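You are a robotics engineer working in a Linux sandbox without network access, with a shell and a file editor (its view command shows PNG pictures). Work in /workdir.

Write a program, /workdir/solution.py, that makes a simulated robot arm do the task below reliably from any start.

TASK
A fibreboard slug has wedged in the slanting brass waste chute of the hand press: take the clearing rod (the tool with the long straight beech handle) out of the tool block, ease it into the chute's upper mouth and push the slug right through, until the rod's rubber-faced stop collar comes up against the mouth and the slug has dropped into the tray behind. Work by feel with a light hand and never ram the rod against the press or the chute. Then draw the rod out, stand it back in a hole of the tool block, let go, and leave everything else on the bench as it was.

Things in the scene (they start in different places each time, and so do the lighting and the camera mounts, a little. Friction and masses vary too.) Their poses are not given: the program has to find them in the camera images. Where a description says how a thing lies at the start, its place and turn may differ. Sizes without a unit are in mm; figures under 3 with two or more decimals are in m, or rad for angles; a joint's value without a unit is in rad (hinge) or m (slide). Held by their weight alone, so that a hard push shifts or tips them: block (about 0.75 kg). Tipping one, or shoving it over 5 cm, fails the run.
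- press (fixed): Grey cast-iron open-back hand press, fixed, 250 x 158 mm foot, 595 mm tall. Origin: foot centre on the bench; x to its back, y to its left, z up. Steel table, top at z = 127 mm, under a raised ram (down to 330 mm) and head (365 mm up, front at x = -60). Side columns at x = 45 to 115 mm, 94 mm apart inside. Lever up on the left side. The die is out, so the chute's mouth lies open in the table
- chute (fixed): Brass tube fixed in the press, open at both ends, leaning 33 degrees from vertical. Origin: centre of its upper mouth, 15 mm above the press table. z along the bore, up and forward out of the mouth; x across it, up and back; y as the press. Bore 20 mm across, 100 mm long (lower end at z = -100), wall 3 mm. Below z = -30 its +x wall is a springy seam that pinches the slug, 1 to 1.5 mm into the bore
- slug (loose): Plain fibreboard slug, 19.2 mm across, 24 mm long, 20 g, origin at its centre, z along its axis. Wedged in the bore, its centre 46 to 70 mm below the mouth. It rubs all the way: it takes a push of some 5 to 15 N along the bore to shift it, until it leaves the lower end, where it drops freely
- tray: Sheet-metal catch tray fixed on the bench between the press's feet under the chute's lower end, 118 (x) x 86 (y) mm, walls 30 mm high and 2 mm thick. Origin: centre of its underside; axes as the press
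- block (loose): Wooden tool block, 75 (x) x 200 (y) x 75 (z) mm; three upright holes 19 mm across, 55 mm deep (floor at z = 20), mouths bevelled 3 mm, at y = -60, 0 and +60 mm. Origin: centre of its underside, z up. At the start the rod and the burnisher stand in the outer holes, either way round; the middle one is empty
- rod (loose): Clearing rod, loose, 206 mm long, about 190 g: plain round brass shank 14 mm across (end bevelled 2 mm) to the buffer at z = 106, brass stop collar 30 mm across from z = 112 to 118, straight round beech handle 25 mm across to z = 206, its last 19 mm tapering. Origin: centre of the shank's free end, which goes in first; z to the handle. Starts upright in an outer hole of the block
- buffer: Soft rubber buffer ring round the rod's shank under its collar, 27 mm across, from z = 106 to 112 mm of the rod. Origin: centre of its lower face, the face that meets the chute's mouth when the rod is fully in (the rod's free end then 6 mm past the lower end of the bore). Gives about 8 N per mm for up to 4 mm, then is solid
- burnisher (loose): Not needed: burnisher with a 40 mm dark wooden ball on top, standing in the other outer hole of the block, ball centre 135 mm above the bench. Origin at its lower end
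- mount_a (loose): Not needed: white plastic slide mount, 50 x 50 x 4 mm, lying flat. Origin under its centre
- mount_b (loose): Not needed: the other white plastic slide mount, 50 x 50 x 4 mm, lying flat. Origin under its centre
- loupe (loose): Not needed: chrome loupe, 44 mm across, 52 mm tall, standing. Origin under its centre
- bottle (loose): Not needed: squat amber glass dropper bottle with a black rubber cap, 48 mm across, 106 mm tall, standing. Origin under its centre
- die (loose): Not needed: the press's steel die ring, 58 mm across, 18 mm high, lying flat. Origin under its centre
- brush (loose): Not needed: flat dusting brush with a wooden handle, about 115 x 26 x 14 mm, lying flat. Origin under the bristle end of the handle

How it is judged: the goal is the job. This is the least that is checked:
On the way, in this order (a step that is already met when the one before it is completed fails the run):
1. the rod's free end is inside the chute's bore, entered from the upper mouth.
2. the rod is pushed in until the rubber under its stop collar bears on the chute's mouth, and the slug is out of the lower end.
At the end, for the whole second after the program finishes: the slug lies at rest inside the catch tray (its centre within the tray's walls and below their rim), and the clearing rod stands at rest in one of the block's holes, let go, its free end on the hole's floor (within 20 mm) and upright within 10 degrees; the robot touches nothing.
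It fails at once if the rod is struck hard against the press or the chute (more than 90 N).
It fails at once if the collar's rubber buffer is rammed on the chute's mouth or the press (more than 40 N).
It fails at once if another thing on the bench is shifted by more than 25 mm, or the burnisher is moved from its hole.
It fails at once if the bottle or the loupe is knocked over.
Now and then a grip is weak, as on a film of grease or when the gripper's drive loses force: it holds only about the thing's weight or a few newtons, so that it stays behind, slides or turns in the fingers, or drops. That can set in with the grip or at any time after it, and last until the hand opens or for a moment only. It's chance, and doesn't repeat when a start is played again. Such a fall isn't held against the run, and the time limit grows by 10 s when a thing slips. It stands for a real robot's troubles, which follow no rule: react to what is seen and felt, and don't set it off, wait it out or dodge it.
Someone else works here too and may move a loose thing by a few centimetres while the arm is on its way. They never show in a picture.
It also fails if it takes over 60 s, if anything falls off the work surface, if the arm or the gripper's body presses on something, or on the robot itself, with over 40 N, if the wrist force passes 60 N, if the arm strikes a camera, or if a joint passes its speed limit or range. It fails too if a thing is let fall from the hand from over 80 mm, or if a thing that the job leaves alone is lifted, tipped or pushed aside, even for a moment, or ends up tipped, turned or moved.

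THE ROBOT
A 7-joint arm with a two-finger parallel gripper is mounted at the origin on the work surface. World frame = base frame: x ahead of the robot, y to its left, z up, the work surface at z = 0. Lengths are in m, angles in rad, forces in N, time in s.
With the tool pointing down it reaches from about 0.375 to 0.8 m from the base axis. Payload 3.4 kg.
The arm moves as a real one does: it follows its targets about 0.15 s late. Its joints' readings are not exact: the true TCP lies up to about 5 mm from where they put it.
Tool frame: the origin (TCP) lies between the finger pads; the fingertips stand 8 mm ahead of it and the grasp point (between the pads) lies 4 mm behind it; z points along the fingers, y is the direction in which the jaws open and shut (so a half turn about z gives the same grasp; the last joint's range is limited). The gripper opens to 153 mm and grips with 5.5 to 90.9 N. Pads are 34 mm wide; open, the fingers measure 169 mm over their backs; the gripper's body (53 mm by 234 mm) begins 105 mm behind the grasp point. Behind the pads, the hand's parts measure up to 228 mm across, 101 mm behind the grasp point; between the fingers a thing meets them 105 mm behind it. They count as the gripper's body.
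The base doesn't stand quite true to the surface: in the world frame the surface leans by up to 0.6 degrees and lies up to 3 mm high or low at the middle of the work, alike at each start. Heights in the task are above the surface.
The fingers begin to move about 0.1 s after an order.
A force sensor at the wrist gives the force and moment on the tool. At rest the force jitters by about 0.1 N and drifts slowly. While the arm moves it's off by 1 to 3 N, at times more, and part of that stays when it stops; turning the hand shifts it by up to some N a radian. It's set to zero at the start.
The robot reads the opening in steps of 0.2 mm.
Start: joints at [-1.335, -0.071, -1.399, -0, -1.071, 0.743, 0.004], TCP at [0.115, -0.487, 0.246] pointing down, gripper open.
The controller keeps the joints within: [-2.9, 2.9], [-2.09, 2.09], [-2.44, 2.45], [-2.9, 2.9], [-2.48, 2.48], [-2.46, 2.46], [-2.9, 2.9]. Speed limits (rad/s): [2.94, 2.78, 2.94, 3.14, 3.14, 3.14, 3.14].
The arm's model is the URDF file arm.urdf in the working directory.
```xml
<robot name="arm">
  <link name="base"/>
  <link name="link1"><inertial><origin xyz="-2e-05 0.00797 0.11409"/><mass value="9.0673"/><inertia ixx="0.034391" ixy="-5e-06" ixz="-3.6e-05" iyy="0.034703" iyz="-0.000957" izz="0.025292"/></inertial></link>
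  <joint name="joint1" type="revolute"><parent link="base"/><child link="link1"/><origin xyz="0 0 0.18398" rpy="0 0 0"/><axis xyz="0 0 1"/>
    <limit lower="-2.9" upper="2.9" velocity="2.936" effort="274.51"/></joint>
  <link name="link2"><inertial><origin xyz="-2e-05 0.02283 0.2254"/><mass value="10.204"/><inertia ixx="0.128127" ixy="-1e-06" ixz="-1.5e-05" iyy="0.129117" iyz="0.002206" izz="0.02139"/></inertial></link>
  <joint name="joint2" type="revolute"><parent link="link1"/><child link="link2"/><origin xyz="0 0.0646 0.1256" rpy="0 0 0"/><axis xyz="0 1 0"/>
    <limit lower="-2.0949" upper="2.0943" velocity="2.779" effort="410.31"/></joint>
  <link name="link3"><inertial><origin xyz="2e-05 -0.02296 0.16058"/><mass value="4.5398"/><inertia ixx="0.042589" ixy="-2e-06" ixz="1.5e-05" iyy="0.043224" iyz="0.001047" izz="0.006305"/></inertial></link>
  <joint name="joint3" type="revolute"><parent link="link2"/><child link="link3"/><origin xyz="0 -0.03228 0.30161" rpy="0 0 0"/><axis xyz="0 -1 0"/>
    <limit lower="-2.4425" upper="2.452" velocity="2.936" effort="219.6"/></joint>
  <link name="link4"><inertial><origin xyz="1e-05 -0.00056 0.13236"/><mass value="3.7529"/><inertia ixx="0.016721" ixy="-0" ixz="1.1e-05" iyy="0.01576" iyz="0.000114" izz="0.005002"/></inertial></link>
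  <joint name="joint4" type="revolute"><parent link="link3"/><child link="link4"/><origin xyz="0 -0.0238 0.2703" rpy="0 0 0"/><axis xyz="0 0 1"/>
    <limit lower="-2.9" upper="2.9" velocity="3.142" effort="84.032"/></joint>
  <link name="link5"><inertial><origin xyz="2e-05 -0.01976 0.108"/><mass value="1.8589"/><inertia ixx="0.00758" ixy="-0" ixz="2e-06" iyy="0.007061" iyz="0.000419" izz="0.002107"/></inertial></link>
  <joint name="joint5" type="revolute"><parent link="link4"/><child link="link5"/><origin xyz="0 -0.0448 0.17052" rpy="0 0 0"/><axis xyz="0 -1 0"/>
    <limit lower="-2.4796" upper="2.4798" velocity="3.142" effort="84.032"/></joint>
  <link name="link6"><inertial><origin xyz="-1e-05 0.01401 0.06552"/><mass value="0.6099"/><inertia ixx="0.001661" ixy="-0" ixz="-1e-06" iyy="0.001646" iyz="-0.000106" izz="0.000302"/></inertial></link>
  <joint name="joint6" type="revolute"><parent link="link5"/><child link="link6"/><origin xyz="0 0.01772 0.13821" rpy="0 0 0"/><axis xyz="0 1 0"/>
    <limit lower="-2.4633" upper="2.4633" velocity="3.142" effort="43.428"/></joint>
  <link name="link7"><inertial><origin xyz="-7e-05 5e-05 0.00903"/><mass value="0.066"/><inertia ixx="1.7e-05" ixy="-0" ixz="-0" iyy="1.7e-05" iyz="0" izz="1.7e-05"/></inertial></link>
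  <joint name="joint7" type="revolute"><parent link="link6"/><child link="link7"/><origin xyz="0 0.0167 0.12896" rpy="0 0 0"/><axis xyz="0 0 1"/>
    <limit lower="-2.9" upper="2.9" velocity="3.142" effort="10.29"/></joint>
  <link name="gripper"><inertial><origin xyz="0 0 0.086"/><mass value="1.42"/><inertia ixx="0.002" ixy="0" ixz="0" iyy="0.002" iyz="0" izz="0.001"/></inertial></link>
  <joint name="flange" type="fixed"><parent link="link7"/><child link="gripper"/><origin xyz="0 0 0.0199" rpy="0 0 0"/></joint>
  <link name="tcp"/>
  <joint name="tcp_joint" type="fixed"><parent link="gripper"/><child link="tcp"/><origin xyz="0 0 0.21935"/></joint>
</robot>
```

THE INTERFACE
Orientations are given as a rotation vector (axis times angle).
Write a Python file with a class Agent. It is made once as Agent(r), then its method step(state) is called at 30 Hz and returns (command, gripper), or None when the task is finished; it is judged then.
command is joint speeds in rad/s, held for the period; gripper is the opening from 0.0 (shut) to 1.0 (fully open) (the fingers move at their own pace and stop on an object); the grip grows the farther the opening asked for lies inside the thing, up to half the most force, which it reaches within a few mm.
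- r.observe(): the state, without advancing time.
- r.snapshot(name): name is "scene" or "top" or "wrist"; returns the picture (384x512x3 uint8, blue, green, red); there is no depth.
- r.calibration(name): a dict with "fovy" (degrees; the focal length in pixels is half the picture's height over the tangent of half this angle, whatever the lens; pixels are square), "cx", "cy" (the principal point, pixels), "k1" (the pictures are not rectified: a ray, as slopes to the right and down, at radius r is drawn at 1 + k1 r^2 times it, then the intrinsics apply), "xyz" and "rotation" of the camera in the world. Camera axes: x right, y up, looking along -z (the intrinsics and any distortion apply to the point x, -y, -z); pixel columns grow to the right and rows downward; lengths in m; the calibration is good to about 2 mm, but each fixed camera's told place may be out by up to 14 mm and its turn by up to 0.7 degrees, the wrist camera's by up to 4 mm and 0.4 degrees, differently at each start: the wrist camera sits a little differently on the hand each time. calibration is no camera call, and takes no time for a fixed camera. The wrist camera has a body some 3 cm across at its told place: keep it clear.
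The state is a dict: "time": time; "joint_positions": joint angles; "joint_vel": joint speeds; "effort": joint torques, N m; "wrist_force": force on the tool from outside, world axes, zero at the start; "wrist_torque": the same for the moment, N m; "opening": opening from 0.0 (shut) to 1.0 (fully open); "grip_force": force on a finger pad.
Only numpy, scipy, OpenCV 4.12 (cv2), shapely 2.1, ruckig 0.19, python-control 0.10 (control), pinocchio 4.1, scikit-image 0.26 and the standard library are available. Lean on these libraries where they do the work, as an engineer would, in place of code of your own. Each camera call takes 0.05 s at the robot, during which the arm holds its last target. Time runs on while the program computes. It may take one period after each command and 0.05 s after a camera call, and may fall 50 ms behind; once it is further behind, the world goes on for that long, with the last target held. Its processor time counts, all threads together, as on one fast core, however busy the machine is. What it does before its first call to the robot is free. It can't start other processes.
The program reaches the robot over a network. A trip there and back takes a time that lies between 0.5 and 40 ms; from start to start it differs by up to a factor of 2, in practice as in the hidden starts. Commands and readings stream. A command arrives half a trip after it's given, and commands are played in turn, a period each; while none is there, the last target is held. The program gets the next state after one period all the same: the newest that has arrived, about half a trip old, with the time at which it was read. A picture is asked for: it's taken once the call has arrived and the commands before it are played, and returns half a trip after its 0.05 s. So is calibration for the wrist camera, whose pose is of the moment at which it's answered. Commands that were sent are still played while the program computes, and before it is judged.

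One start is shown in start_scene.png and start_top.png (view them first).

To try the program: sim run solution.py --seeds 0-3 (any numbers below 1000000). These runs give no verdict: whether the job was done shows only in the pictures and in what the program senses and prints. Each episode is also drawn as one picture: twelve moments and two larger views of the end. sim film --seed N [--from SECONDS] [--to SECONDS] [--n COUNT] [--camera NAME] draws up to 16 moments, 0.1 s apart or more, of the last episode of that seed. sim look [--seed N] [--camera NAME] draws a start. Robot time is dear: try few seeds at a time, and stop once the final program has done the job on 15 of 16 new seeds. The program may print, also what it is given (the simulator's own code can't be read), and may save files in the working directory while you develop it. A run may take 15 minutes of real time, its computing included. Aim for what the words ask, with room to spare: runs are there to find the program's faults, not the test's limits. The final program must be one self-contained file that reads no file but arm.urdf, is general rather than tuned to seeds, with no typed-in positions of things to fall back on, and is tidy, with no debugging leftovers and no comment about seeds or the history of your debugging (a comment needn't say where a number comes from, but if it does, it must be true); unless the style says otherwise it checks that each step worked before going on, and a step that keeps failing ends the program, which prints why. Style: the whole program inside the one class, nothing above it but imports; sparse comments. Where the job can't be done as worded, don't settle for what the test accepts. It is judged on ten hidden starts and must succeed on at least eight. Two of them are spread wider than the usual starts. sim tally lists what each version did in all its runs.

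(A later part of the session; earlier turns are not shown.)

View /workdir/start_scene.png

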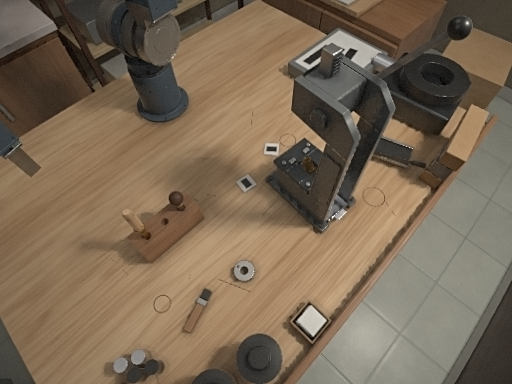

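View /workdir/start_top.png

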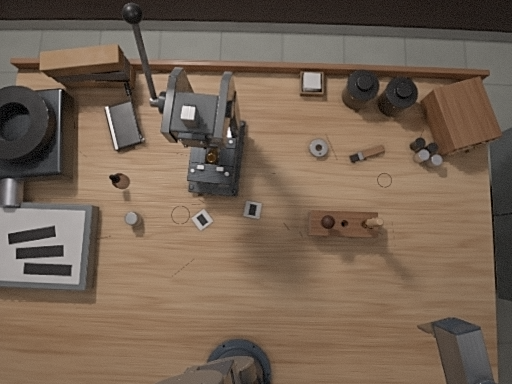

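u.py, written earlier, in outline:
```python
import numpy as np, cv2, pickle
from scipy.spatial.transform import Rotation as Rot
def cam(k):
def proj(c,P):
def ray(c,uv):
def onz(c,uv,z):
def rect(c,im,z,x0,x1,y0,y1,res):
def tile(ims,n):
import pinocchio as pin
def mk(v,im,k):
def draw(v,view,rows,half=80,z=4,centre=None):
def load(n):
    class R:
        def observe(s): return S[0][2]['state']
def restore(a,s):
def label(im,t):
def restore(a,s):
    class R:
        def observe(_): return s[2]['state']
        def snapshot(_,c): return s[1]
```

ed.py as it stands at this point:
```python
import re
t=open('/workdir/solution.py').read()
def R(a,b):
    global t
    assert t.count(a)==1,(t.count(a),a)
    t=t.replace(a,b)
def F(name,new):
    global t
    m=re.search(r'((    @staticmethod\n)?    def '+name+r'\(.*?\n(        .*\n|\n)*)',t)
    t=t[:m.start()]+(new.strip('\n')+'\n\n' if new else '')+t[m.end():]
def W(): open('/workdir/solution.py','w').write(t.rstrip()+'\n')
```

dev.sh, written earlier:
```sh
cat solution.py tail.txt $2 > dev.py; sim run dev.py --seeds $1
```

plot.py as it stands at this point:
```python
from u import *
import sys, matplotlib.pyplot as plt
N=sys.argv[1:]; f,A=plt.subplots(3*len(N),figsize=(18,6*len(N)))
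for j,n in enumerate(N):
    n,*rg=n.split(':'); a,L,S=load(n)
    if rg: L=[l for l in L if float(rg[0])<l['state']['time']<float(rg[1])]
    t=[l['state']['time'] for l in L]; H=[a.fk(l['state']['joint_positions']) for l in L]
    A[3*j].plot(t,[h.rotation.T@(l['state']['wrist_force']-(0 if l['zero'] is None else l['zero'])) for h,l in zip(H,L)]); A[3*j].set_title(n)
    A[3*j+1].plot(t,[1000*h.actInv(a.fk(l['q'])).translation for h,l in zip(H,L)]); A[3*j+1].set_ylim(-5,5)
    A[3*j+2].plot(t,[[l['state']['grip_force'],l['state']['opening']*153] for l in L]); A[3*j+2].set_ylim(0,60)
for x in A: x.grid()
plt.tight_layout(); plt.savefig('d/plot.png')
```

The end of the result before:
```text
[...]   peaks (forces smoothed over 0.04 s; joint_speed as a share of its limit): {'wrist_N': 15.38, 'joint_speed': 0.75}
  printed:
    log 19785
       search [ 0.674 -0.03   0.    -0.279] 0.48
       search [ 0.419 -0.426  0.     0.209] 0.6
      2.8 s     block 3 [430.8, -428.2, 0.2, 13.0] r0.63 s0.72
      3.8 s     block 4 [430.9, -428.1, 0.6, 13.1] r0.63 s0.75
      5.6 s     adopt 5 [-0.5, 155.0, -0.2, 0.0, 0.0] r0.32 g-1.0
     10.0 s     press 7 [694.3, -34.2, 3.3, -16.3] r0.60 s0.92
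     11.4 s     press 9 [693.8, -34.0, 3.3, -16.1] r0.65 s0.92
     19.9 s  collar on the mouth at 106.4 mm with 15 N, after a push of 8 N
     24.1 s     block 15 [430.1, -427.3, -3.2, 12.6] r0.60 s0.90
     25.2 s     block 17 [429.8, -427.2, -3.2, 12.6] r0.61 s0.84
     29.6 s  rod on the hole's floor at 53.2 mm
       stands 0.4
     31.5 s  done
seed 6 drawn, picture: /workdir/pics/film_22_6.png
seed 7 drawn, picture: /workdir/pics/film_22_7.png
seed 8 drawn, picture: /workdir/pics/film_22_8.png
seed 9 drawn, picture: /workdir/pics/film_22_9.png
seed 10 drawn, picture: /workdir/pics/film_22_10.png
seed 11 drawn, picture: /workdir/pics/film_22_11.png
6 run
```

```bash
cd /workdir; cat > fp.py <<'E'
from u import *
import sys, matplotlib.pyplot as plt
N=sys.argv[1:]; f,A=plt.subplots(len(N),figsize=(18,2.6*len(N)),squeeze=False)
for x,n in zip(A[:,0],N):
    a,L,S=load(n); L=[l for l in L if l['zero'] is not None]
    t=[l['state']['time'] for l in L]; H=[a.fk(l['state']['joint_positions']) for l in L]
    x.plot(t,[h.rotation.T@(l['state']['wrist_force']-l['zero']) for h,l in zip(H,L)]); x.plot(t,[l['state']['grip_force']/10 for l in L],'k'); x.set_title(n); x.grid()
plt.tight_layout(); plt.savefig('d/plot.png')
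E
cat > blk.py <<'E'
from u import *
import sys
out=[]
for arg in sys.argv[1:]:
    n,I=arg.split(':'); a,L,S=load(n)
    for i in map(int,I.split(',')):
        restore(a,S[i]); a.find_block(); v=a.look(); v.image=(S[i][1]*(.6+.4*v.clear[...,None])).astype('u1')
        out.append(label(draw(a,v,a.placed(a.block_outline(True),a.block),100,3),f'{n}:{i} {a.block.round(4)}'))
cv2.imwrite('d/blk.png',tile(out,3))
E
python fp.py 21380 28724 39805 04020 01609 19785; python blk.py 21380:4,17 04020:4,17 19785:4,17
```

View /workdir/d/plot.png

View /workdir/d/blk.png

View /workdir/pics/film_22_10.png

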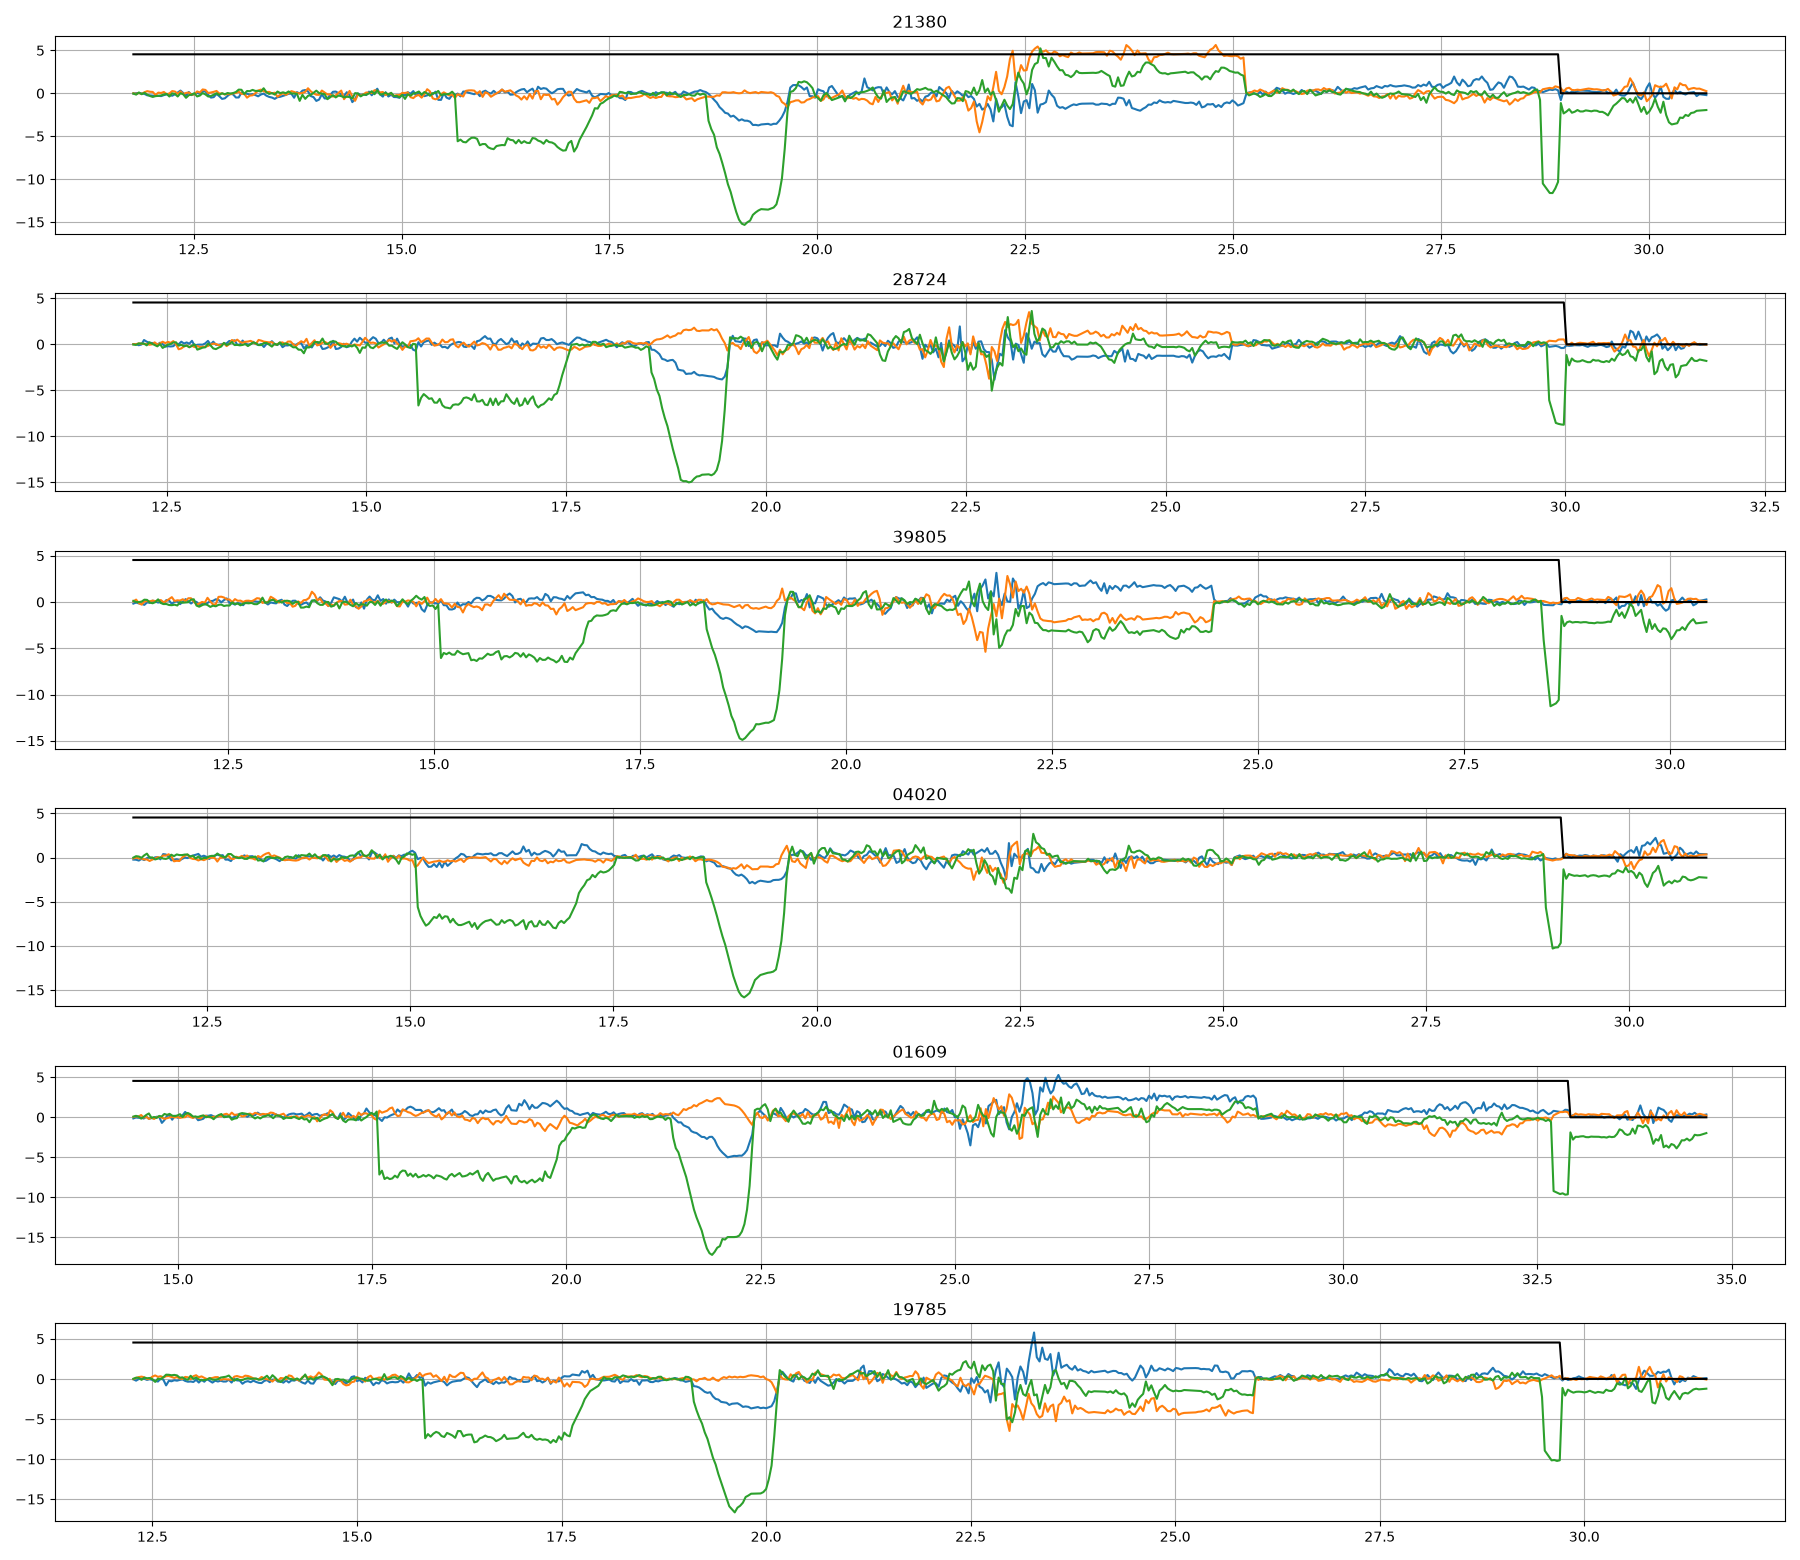

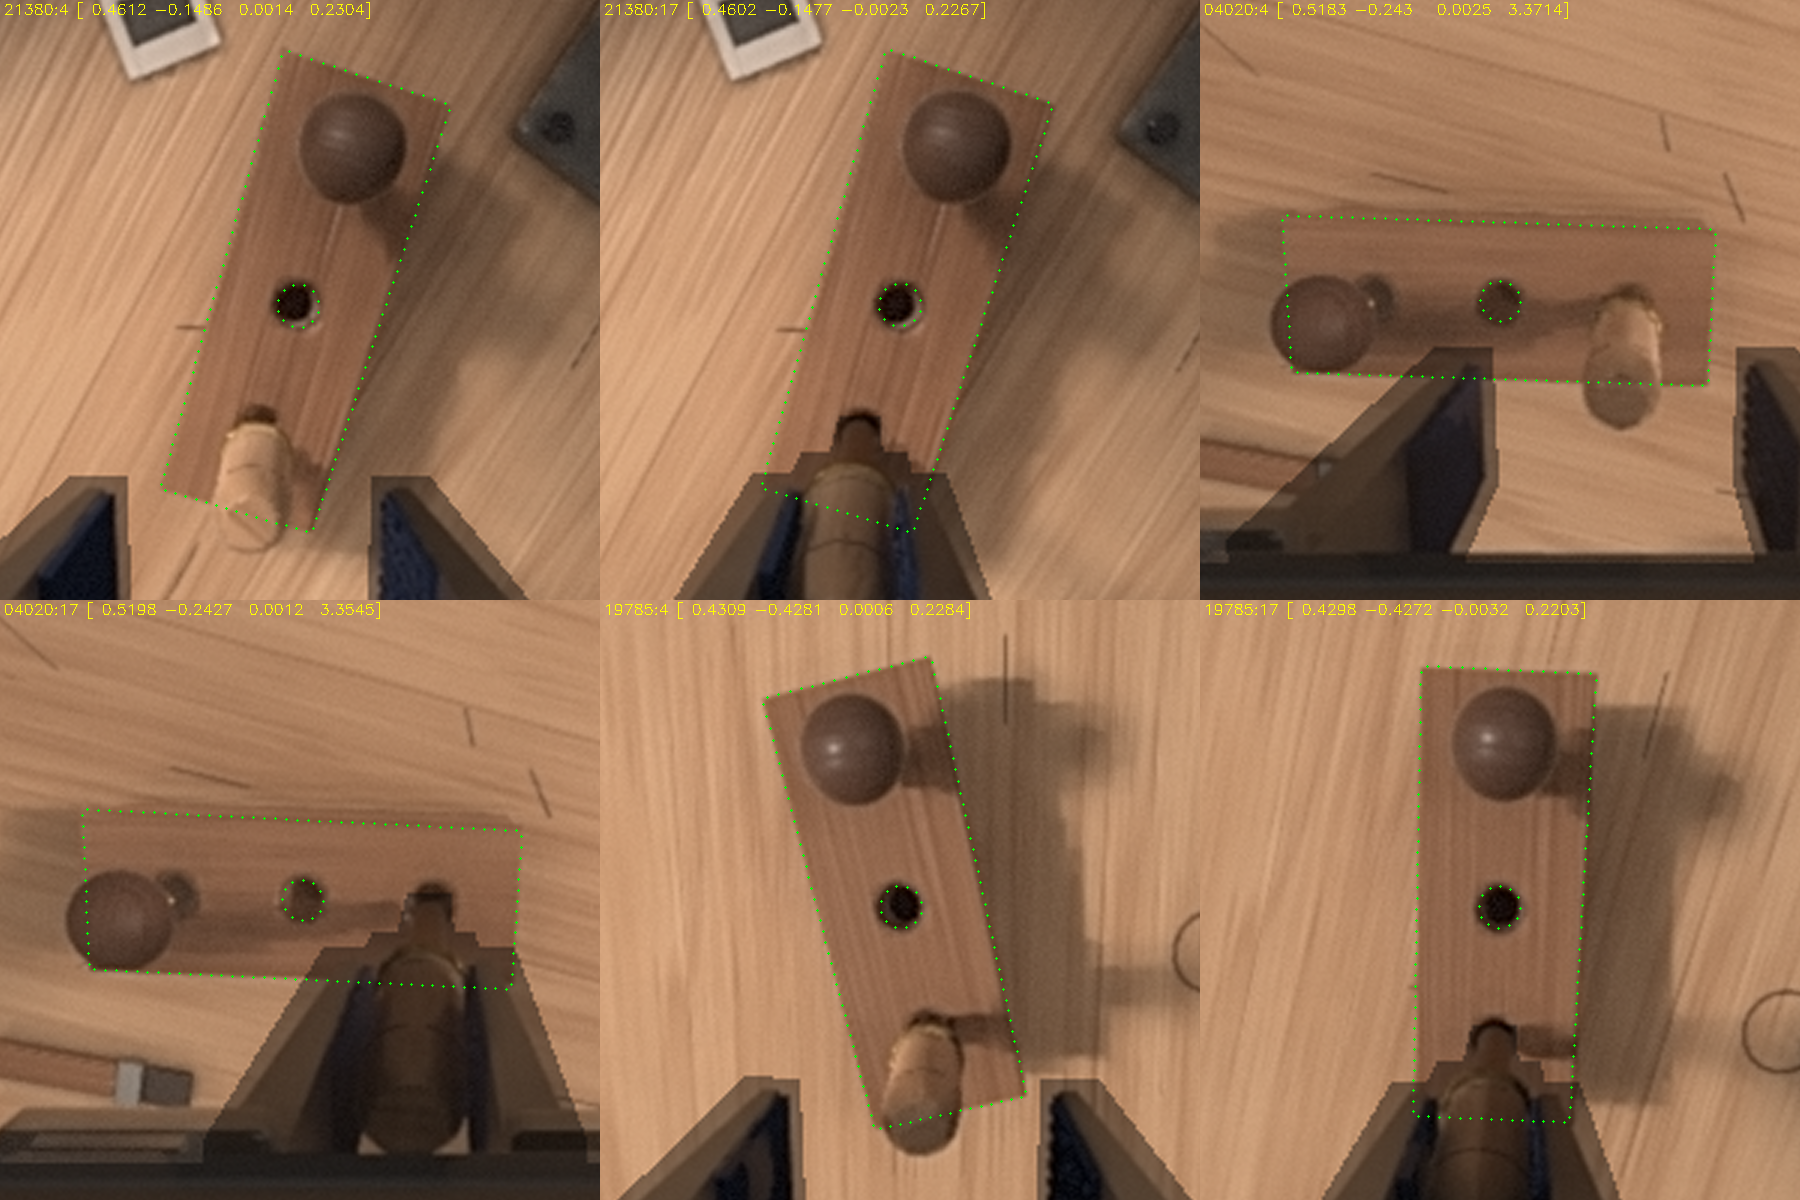

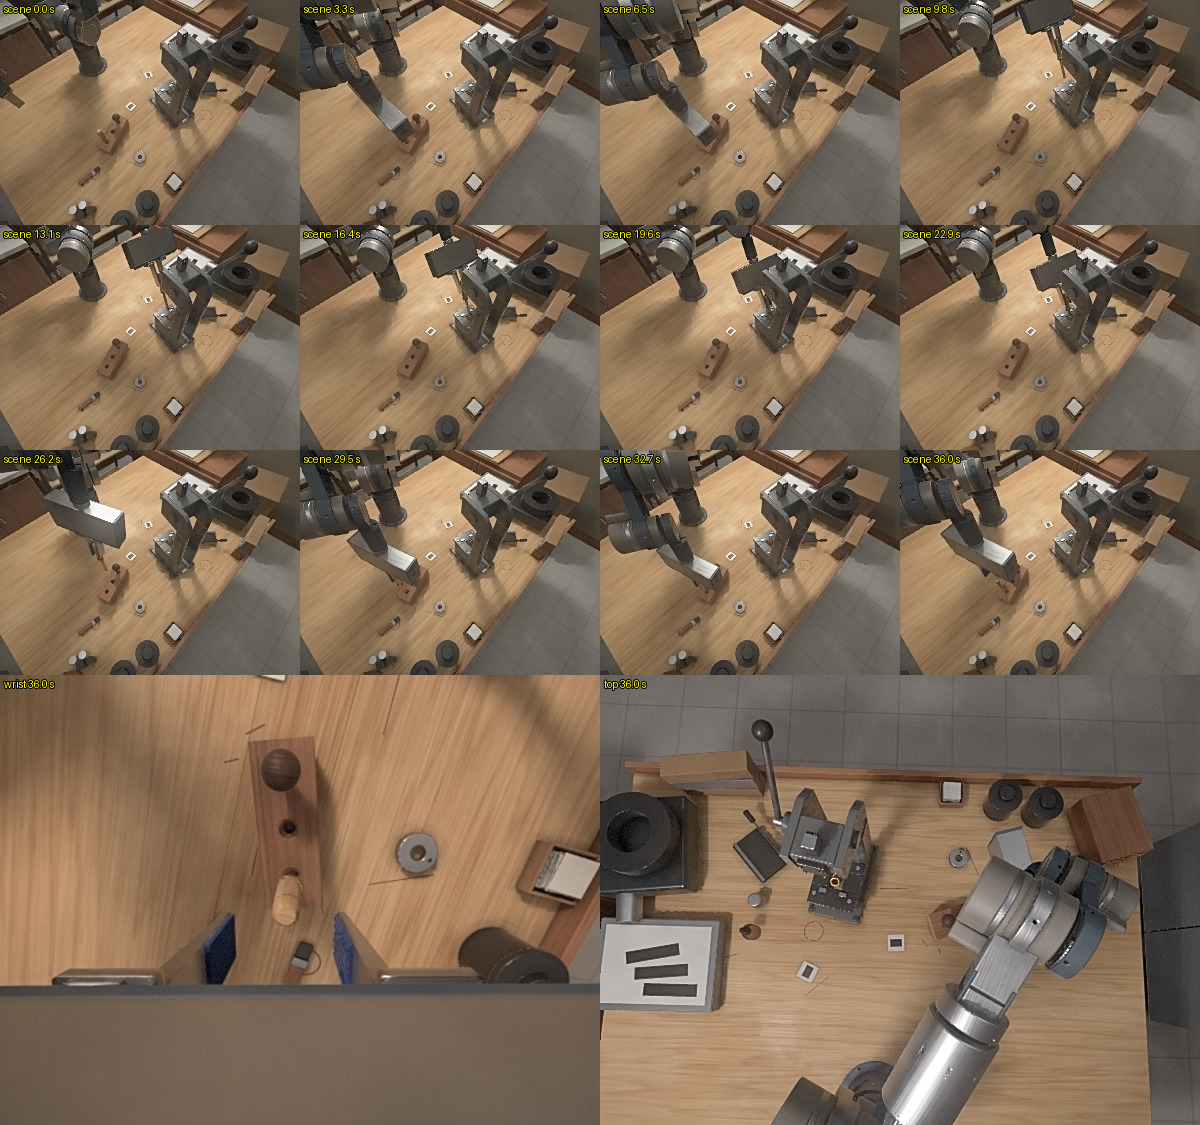

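```bash
cd /workdir; python - <<'E'
from ed import *
R('''            place, share = self.fit(view, lambda x: self.placed(rows, x), rough, [0.01, 0.01, 0.003, 0.1])''','''            rough[2] = guess[2]
            place, share = self.fit(view, lambda x: self.placed(rows, x), rough, [0.01, 0.01, height_doubt, 0.1])''')
R("guess, reach):\n        rows","guess, reach, height_doubt=0.003):\n        rows")
R("self.block, 0.07)","self.block, 0.07, 0.003 if self.held is None else 0.0005)")
W()
E
cat > inj.txt <<'E'
_B = Agent
class Agent(_B):
    on = None; used = False; t0 = None
    def step(s, st):
        o = super().step(st)
        if o is None:
            s.look('scene'); s.dump(); return o
        k = PLAN.get(s.n); t = st['time']; h = s.held is not None
        inch = h and s.over == s.chute; d = s.depth(s.chute()) if inch else -1
        free = h and s.over is None
        far = free and np.linalg.norm((s.hand() * s.held).translation[:2] - s.hole().translation[:2])
        trig = dict(A=h, B=d > .05, C=free, D=free and far > .16, E=s.cleared and 0 < d < .055, F=free and s.cleared and far < .2,
                    G=s.cleared and 0 < d < .1, H=free and s.cleared, I=free and s.cleared and far < .01, J=free and far > .1).get(k)
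        if trig and not s.used: s.used = s.on = True; s.t0 = t; print('   INJECT', k, round(t, 1))
        if s.on and (s.jaws > .2 or k in 'IJ' and t > s.t0 + .05): s.on = False
        if s.on: return o[0], dict(C=.0248, H=.0248).get(k, .0255) / .153 if t < s.t0 + (.6 if k in 'DF' else 1.2 if k == 'E' else 99) else .05
        return o
PLAN = {'21380': 'A', '28724': 'B', '39805': 'C', '04020': 'D', '01609': 'E', '19785': 'F'}
E
sh dev.sh 6-11 inj.txt
```

```text
seed 6: stopped at 6.81 s: the program stopped with an error, or used up its computing time (6.81 s, 0.31 s of it while the program computed)
  peaks (forces smoothed over 0.04 s; joint_speed as a share of its limit): {'wrist_N': 4.77, 'joint_speed': 0.74}
  printed:
    Traceback (most recent call last):
      File "/workdir/dev.py", line 881, in step
        o = super().step(st)
      File "/workdir/dev.py", line 871, in step
        try: o = super().step(st)
                 ~~~~~~~~~~~~^^^^
      File "/workdir/dev.py", line 53, in step
        target = self.job.throw(self.Lost()) if lost else next(self.job)
                                                          ~~~~^^^^^^^^^^
      File "/workdir/dev.py", line 78, in run
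        yield from self.take_rod()
      File "/workdir/dev.py", line 114, in take_rod
        yield from self.feed(self.hole(), self.HOLE_DEPTH - 0.006, 0.04, 5)
      File "/workdir/dev.py", line 477, in feed
        force = self.felt(bore)
      File "/workdir/dev.py", line 469, in felt
        return bore.rotation.T @ (self.state["wrist_force"] - self.zero)
                                                              ^^^^^^^^^
    AttributeError: 'Agent' object has no attribute 'zero'
    log 21380
       search [ 0.641  0.048  0.    -0.07 ] 0.46
       search [ 0.458 -0.15   0.     0.209] 0.56
      3.0 s     block 3 [461.2, -148.8, 1.0, 13.2] r0.56 s0.73
      3.9 s     block 4 [461.1, -148.7, 1.6, 13.2] r0.55 s0.66
      5.8 s     adopt 5 [-1.0, 155.0, -0.4, 0.0, 0.0] r0.32 g-0.6
       INJECT A 5.7
       WEAK True 5.9 2.2
      6.8 s     adopt 6 [-1.0, 183.0, -0.4, 0.0, 0.0] r0.33 g-0.9
      6.8 s  poor grip: 0 N, the rod has moved by 28 mm
seed 7: ran (25.73 s, 0.49 s of it while the program computed)
  peaks (forces smoothed over 0.04 s; joint_speed as a share of its limit): {'wrist_N': 5.84, 'joint_speed': 0.75}
  printed:
    log 28724
       search [ 0.656  0.099  0.    -0.14 ] 0.51
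       search [ 0.518 -0.378  0.     0.07 ] 0.58
      2.7 s     block 3 [514.0, -380.1, 0.7, 2.7] r0.57 s0.81
      3.8 s     block 4 [514.0, -379.8, 1.0, 2.7] r0.59 s0.74
      5.6 s     adopt 5 [-1.5, 155.0, -0.6, 0.0, 0.0] r0.33 g0.1
     10.2 s     press 7 [666.4, 95.1, 2.3, -9.5] r0.59 s0.85
     11.6 s     press 9 [665.6, 95.6, 2.8, -9.4] r0.58 s0.83
       INJECT B 16.1
       WEAK True 16.2 2.3
     17.9 s     adopt 11 [-1.5, 167.0, -0.6, 0.0, 0.0] r0.25 ginf
     19.2 s     adopt 12 [-1.5, 164.0, -0.6, 0.0, 0.0] r0.25 ginf
     19.2 s  poor grip: 3 N, the rod has moved by 9 mm
       WEAK False 19.3 2.6
     21.0 s     adopt 13 [-1.0, 155.0, -0.4, 0.0, 0.0] r0.24 ginf
     23.9 s     adopt 14 [-1.0, 156.0, -0.4, 0.0, 0.0] r0.27 ginf
     24.4 s     adopt 15 [-1.0, 154.0, -0.4, 0.0, 0.0] r0.25 ginf
     24.4 s  stopped: the collar does not come up against the mouth
seed 8: ran (57.68 s, 0.88 s of it while the program computed)
  peaks (forces smoothed over 0.04 s; joint_speed as a share of its limit): {'wrist_N': 13.11, 'joint_speed': 0.75}
  printed:
    log 39805
       search [0.707 0.024 0.    0.14 ] 0.56
       search [ 0.362 -0.357  0.     3.072] 0.61
      2.9 s     block 3 [362.1, -353.1, 1.2, 176.2] r0.56 s0.79
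      3.9 s     block 4 [362.2, -353.0, 1.3, 176.3] r0.55 s0.66
      5.7 s     adopt 5 [0.5, 155.0, 0.2, 0.0, 0.0] r0.33 g-1.2
       INJECT C 7.6
       WEAK True 7.8 11.4
      9.2 s     press 7 [707.5, 32.8, 2.1, 9.7] r0.61 s0.87
     10.8 s     adopt 10 [2.1, 161.3, 30.4, 0.7, 0.1] r0.51 g0.4
     11.3 s  poor grip: 4 N, the rod has moved by 81 mm
     13.2 s     block 12 [361.0, -351.4, 1.2, 177.3] r0.54 s0.55
     14.2 s     block 14 [360.0, -351.5, 0.9, 176.3] r0.53 s0.77
     16.7 s  the tip met the rim at 6 mm
     18.9 s     adopt 18 [-0.9, 157.2, 30.3, 0.4, 0.1] r0.46 g-0.2
     20.4 s     block 19 [360.3, -351.7, 0.6, 176.2] r0.53 s0.82
     25.3 s  rod on the hole's floor at 57.7 mm
       WEAK False 25.4 3.7
       stands 0.45
     28.7 s     block 23 [362.2, -353.1, 1.1, 176.3] r0.56 s0.73
     29.7 s     block 24 [362.1, -353.0, 1.4, 176.3] r0.56 s0.69
     31.6 s     adopt 25 [-1.0, 155.0, -0.4, 0.0, 0.0] r0.32 g-0.8
     35.0 s     press 27 [707.2, 32.7, 2.5, 9.7] r0.65 s0.96
     36.1 s     press 29 [707.7, 33.0, 2.9, 9.8] r0.63 s0.91
     44.7 s  collar on the mouth at 107.5 mm with 13 N, after a push of 6 N
     48.3 s     block 35 [361.6, -352.8, 1.4, 176.7] r0.56 s0.76
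     49.4 s     block 37 [361.7, -352.8, 1.4, 176.8] r0.56 s0.77
     54.4 s  rod on the hole's floor at 58.0 mm
       stands 0.44
     56.3 s  done
seed 9: ran (15.07 s, 0.77 s of it while the program computed)
  peaks (forces smoothed over 0.04 s; joint_speed as a share of its limit): {'wrist_N': 4.4, 'joint_speed': 0.75}
  printed:
    log 04020
       search [0.71  0.069 0.    0.14 ] 0.57
       search [ 0.533 -0.234  0.     3.351] 0.57
      3.0 s     block 3 [518.0, -243.3, 4.4, 193.0] r0.49 s0.76
      4.0 s     block 4 [518.1, -243.3, 4.4, 193.0] r0.44 s0.64
      5.9 s     adopt 5 [0.5, 155.0, 0.2, 0.0, 0.0] r0.33 g0.0
       INJECT D 8.6
       WEAK True 8.7 2.2
       WEAK False 9.3 45.1
      9.4 s     press 7 [698.2, 63.2, 2.7, 9.4] r0.52 s0.73
     11.1 s     adopt 10 [-3.4, 152.7, -27.7, 0.2, -0.1] r0.50 g-0.2
     11.6 s  poor grip: 45 N, the rod has moved by 70 mm
     13.6 s  stopped: the wrist camera does not show the block
seed 10: ran (41.11 s, 0.48 s of it while the program computed)
  peaks (forces smoothed over 0.04 s; joint_speed as a share of its limit): {'wrist_N': 15.5, 'joint_speed': 0.74}
  printed:
    log 01609
       search [ 0.632  0.114  0.    -0.209] 0.44
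       search [ 0.518 -0.246  0.     0.349] 0.51
      2.6 s     block 3 [519.1, -250.7, -0.1, 19.5] r0.57 s0.68
      3.6 s     block 4 [519.3, -250.6, 0.1, 19.5] r0.58 s0.74
      5.5 s     adopt 5 [-0.5, 155.0, -0.2, 0.0, 0.0] r0.30 g0.2
     10.1 s     press 7 [636.0, 111.8, 3.4, -12.1] r0.63 s0.93
     11.3 s     press 9 [635.9, 112.2, 3.7, -12.1] r0.64 s0.93
     20.1 s  collar on the mouth at 108.2 mm with 16 N, after a push of 9 N
       INJECT E 21.3
       WEAK True 21.5 1.8
     22.8 s  the rod has left the hand
       WEAK False 22.8 0.0
     25.5 s     adopt 15 [-1.0, 155.0, -0.4, 0.0, 0.0] r0.30 g-0.9
     27.3 s  collar on the mouth at 107.2 mm with 12 N, after a push of 0 N
     32.0 s     block 19 [518.9, -251.0, 0.1, 19.3] r0.57 s0.81
     33.1 s     block 21 [518.9, -250.7, 0.1, 19.2] r0.57 s0.84
     37.8 s  rod on the hole's floor at 56.0 mm
       stands 0.39
     39.7 s  done
seed 11: ran (29.07 s, 0.54 s of it while the program computed)
  peaks (forces smoothed over 0.04 s; joint_speed as a share of its limit): {'wrist_N': 15.18, 'joint_speed': 0.75}
  printed:
    log 19785
       search [ 0.674 -0.03   0.    -0.279] 0.48
       search [ 0.419 -0.426  0.     0.209] 0.6
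      2.8 s     block 3 [430.8, -428.2, 0.4, 13.1] r0.63 s0.72
      3.7 s     block 4 [430.9, -428.1, 0.5, 13.1] r0.63 s0.76
      5.7 s     adopt 5 [-1.0, 155.0, -0.4, 0.0, 0.0] r0.36 g0.1
     10.1 s     press 7 [694.1, -34.1, 3.3, -16.2] r0.60 s0.95
     11.5 s     press 9 [693.2, -33.8, 3.8, -16.1] r0.65 s0.93
     20.1 s  collar on the mouth at 107.3 mm with 14 N, after a push of 8 N
       INJECT F 23.4
       WEAK True 23.6 2.3
     24.2 s  the rod has left the hand
       WEAK False 24.3 0.0
       search [ 0.513 -0.598  0.     1.536] 0.47
     27.6 s  stopped: no clear way for the arm
seed 6 drawn, picture: /workdir/pics/film_28_6.png
seed 7 drawn, picture: /workdir/pics/film_28_7.png
seed 8 drawn, picture: /workdir/pics/film_28_8.png
seed 9 drawn, picture: /workdir/pics/film_28_9.png
seed 10 drawn, picture: /workdir/pics/film_28_10.png
seed 11 drawn, picture: /workdir/pics/film_28_11.png
6 run
```

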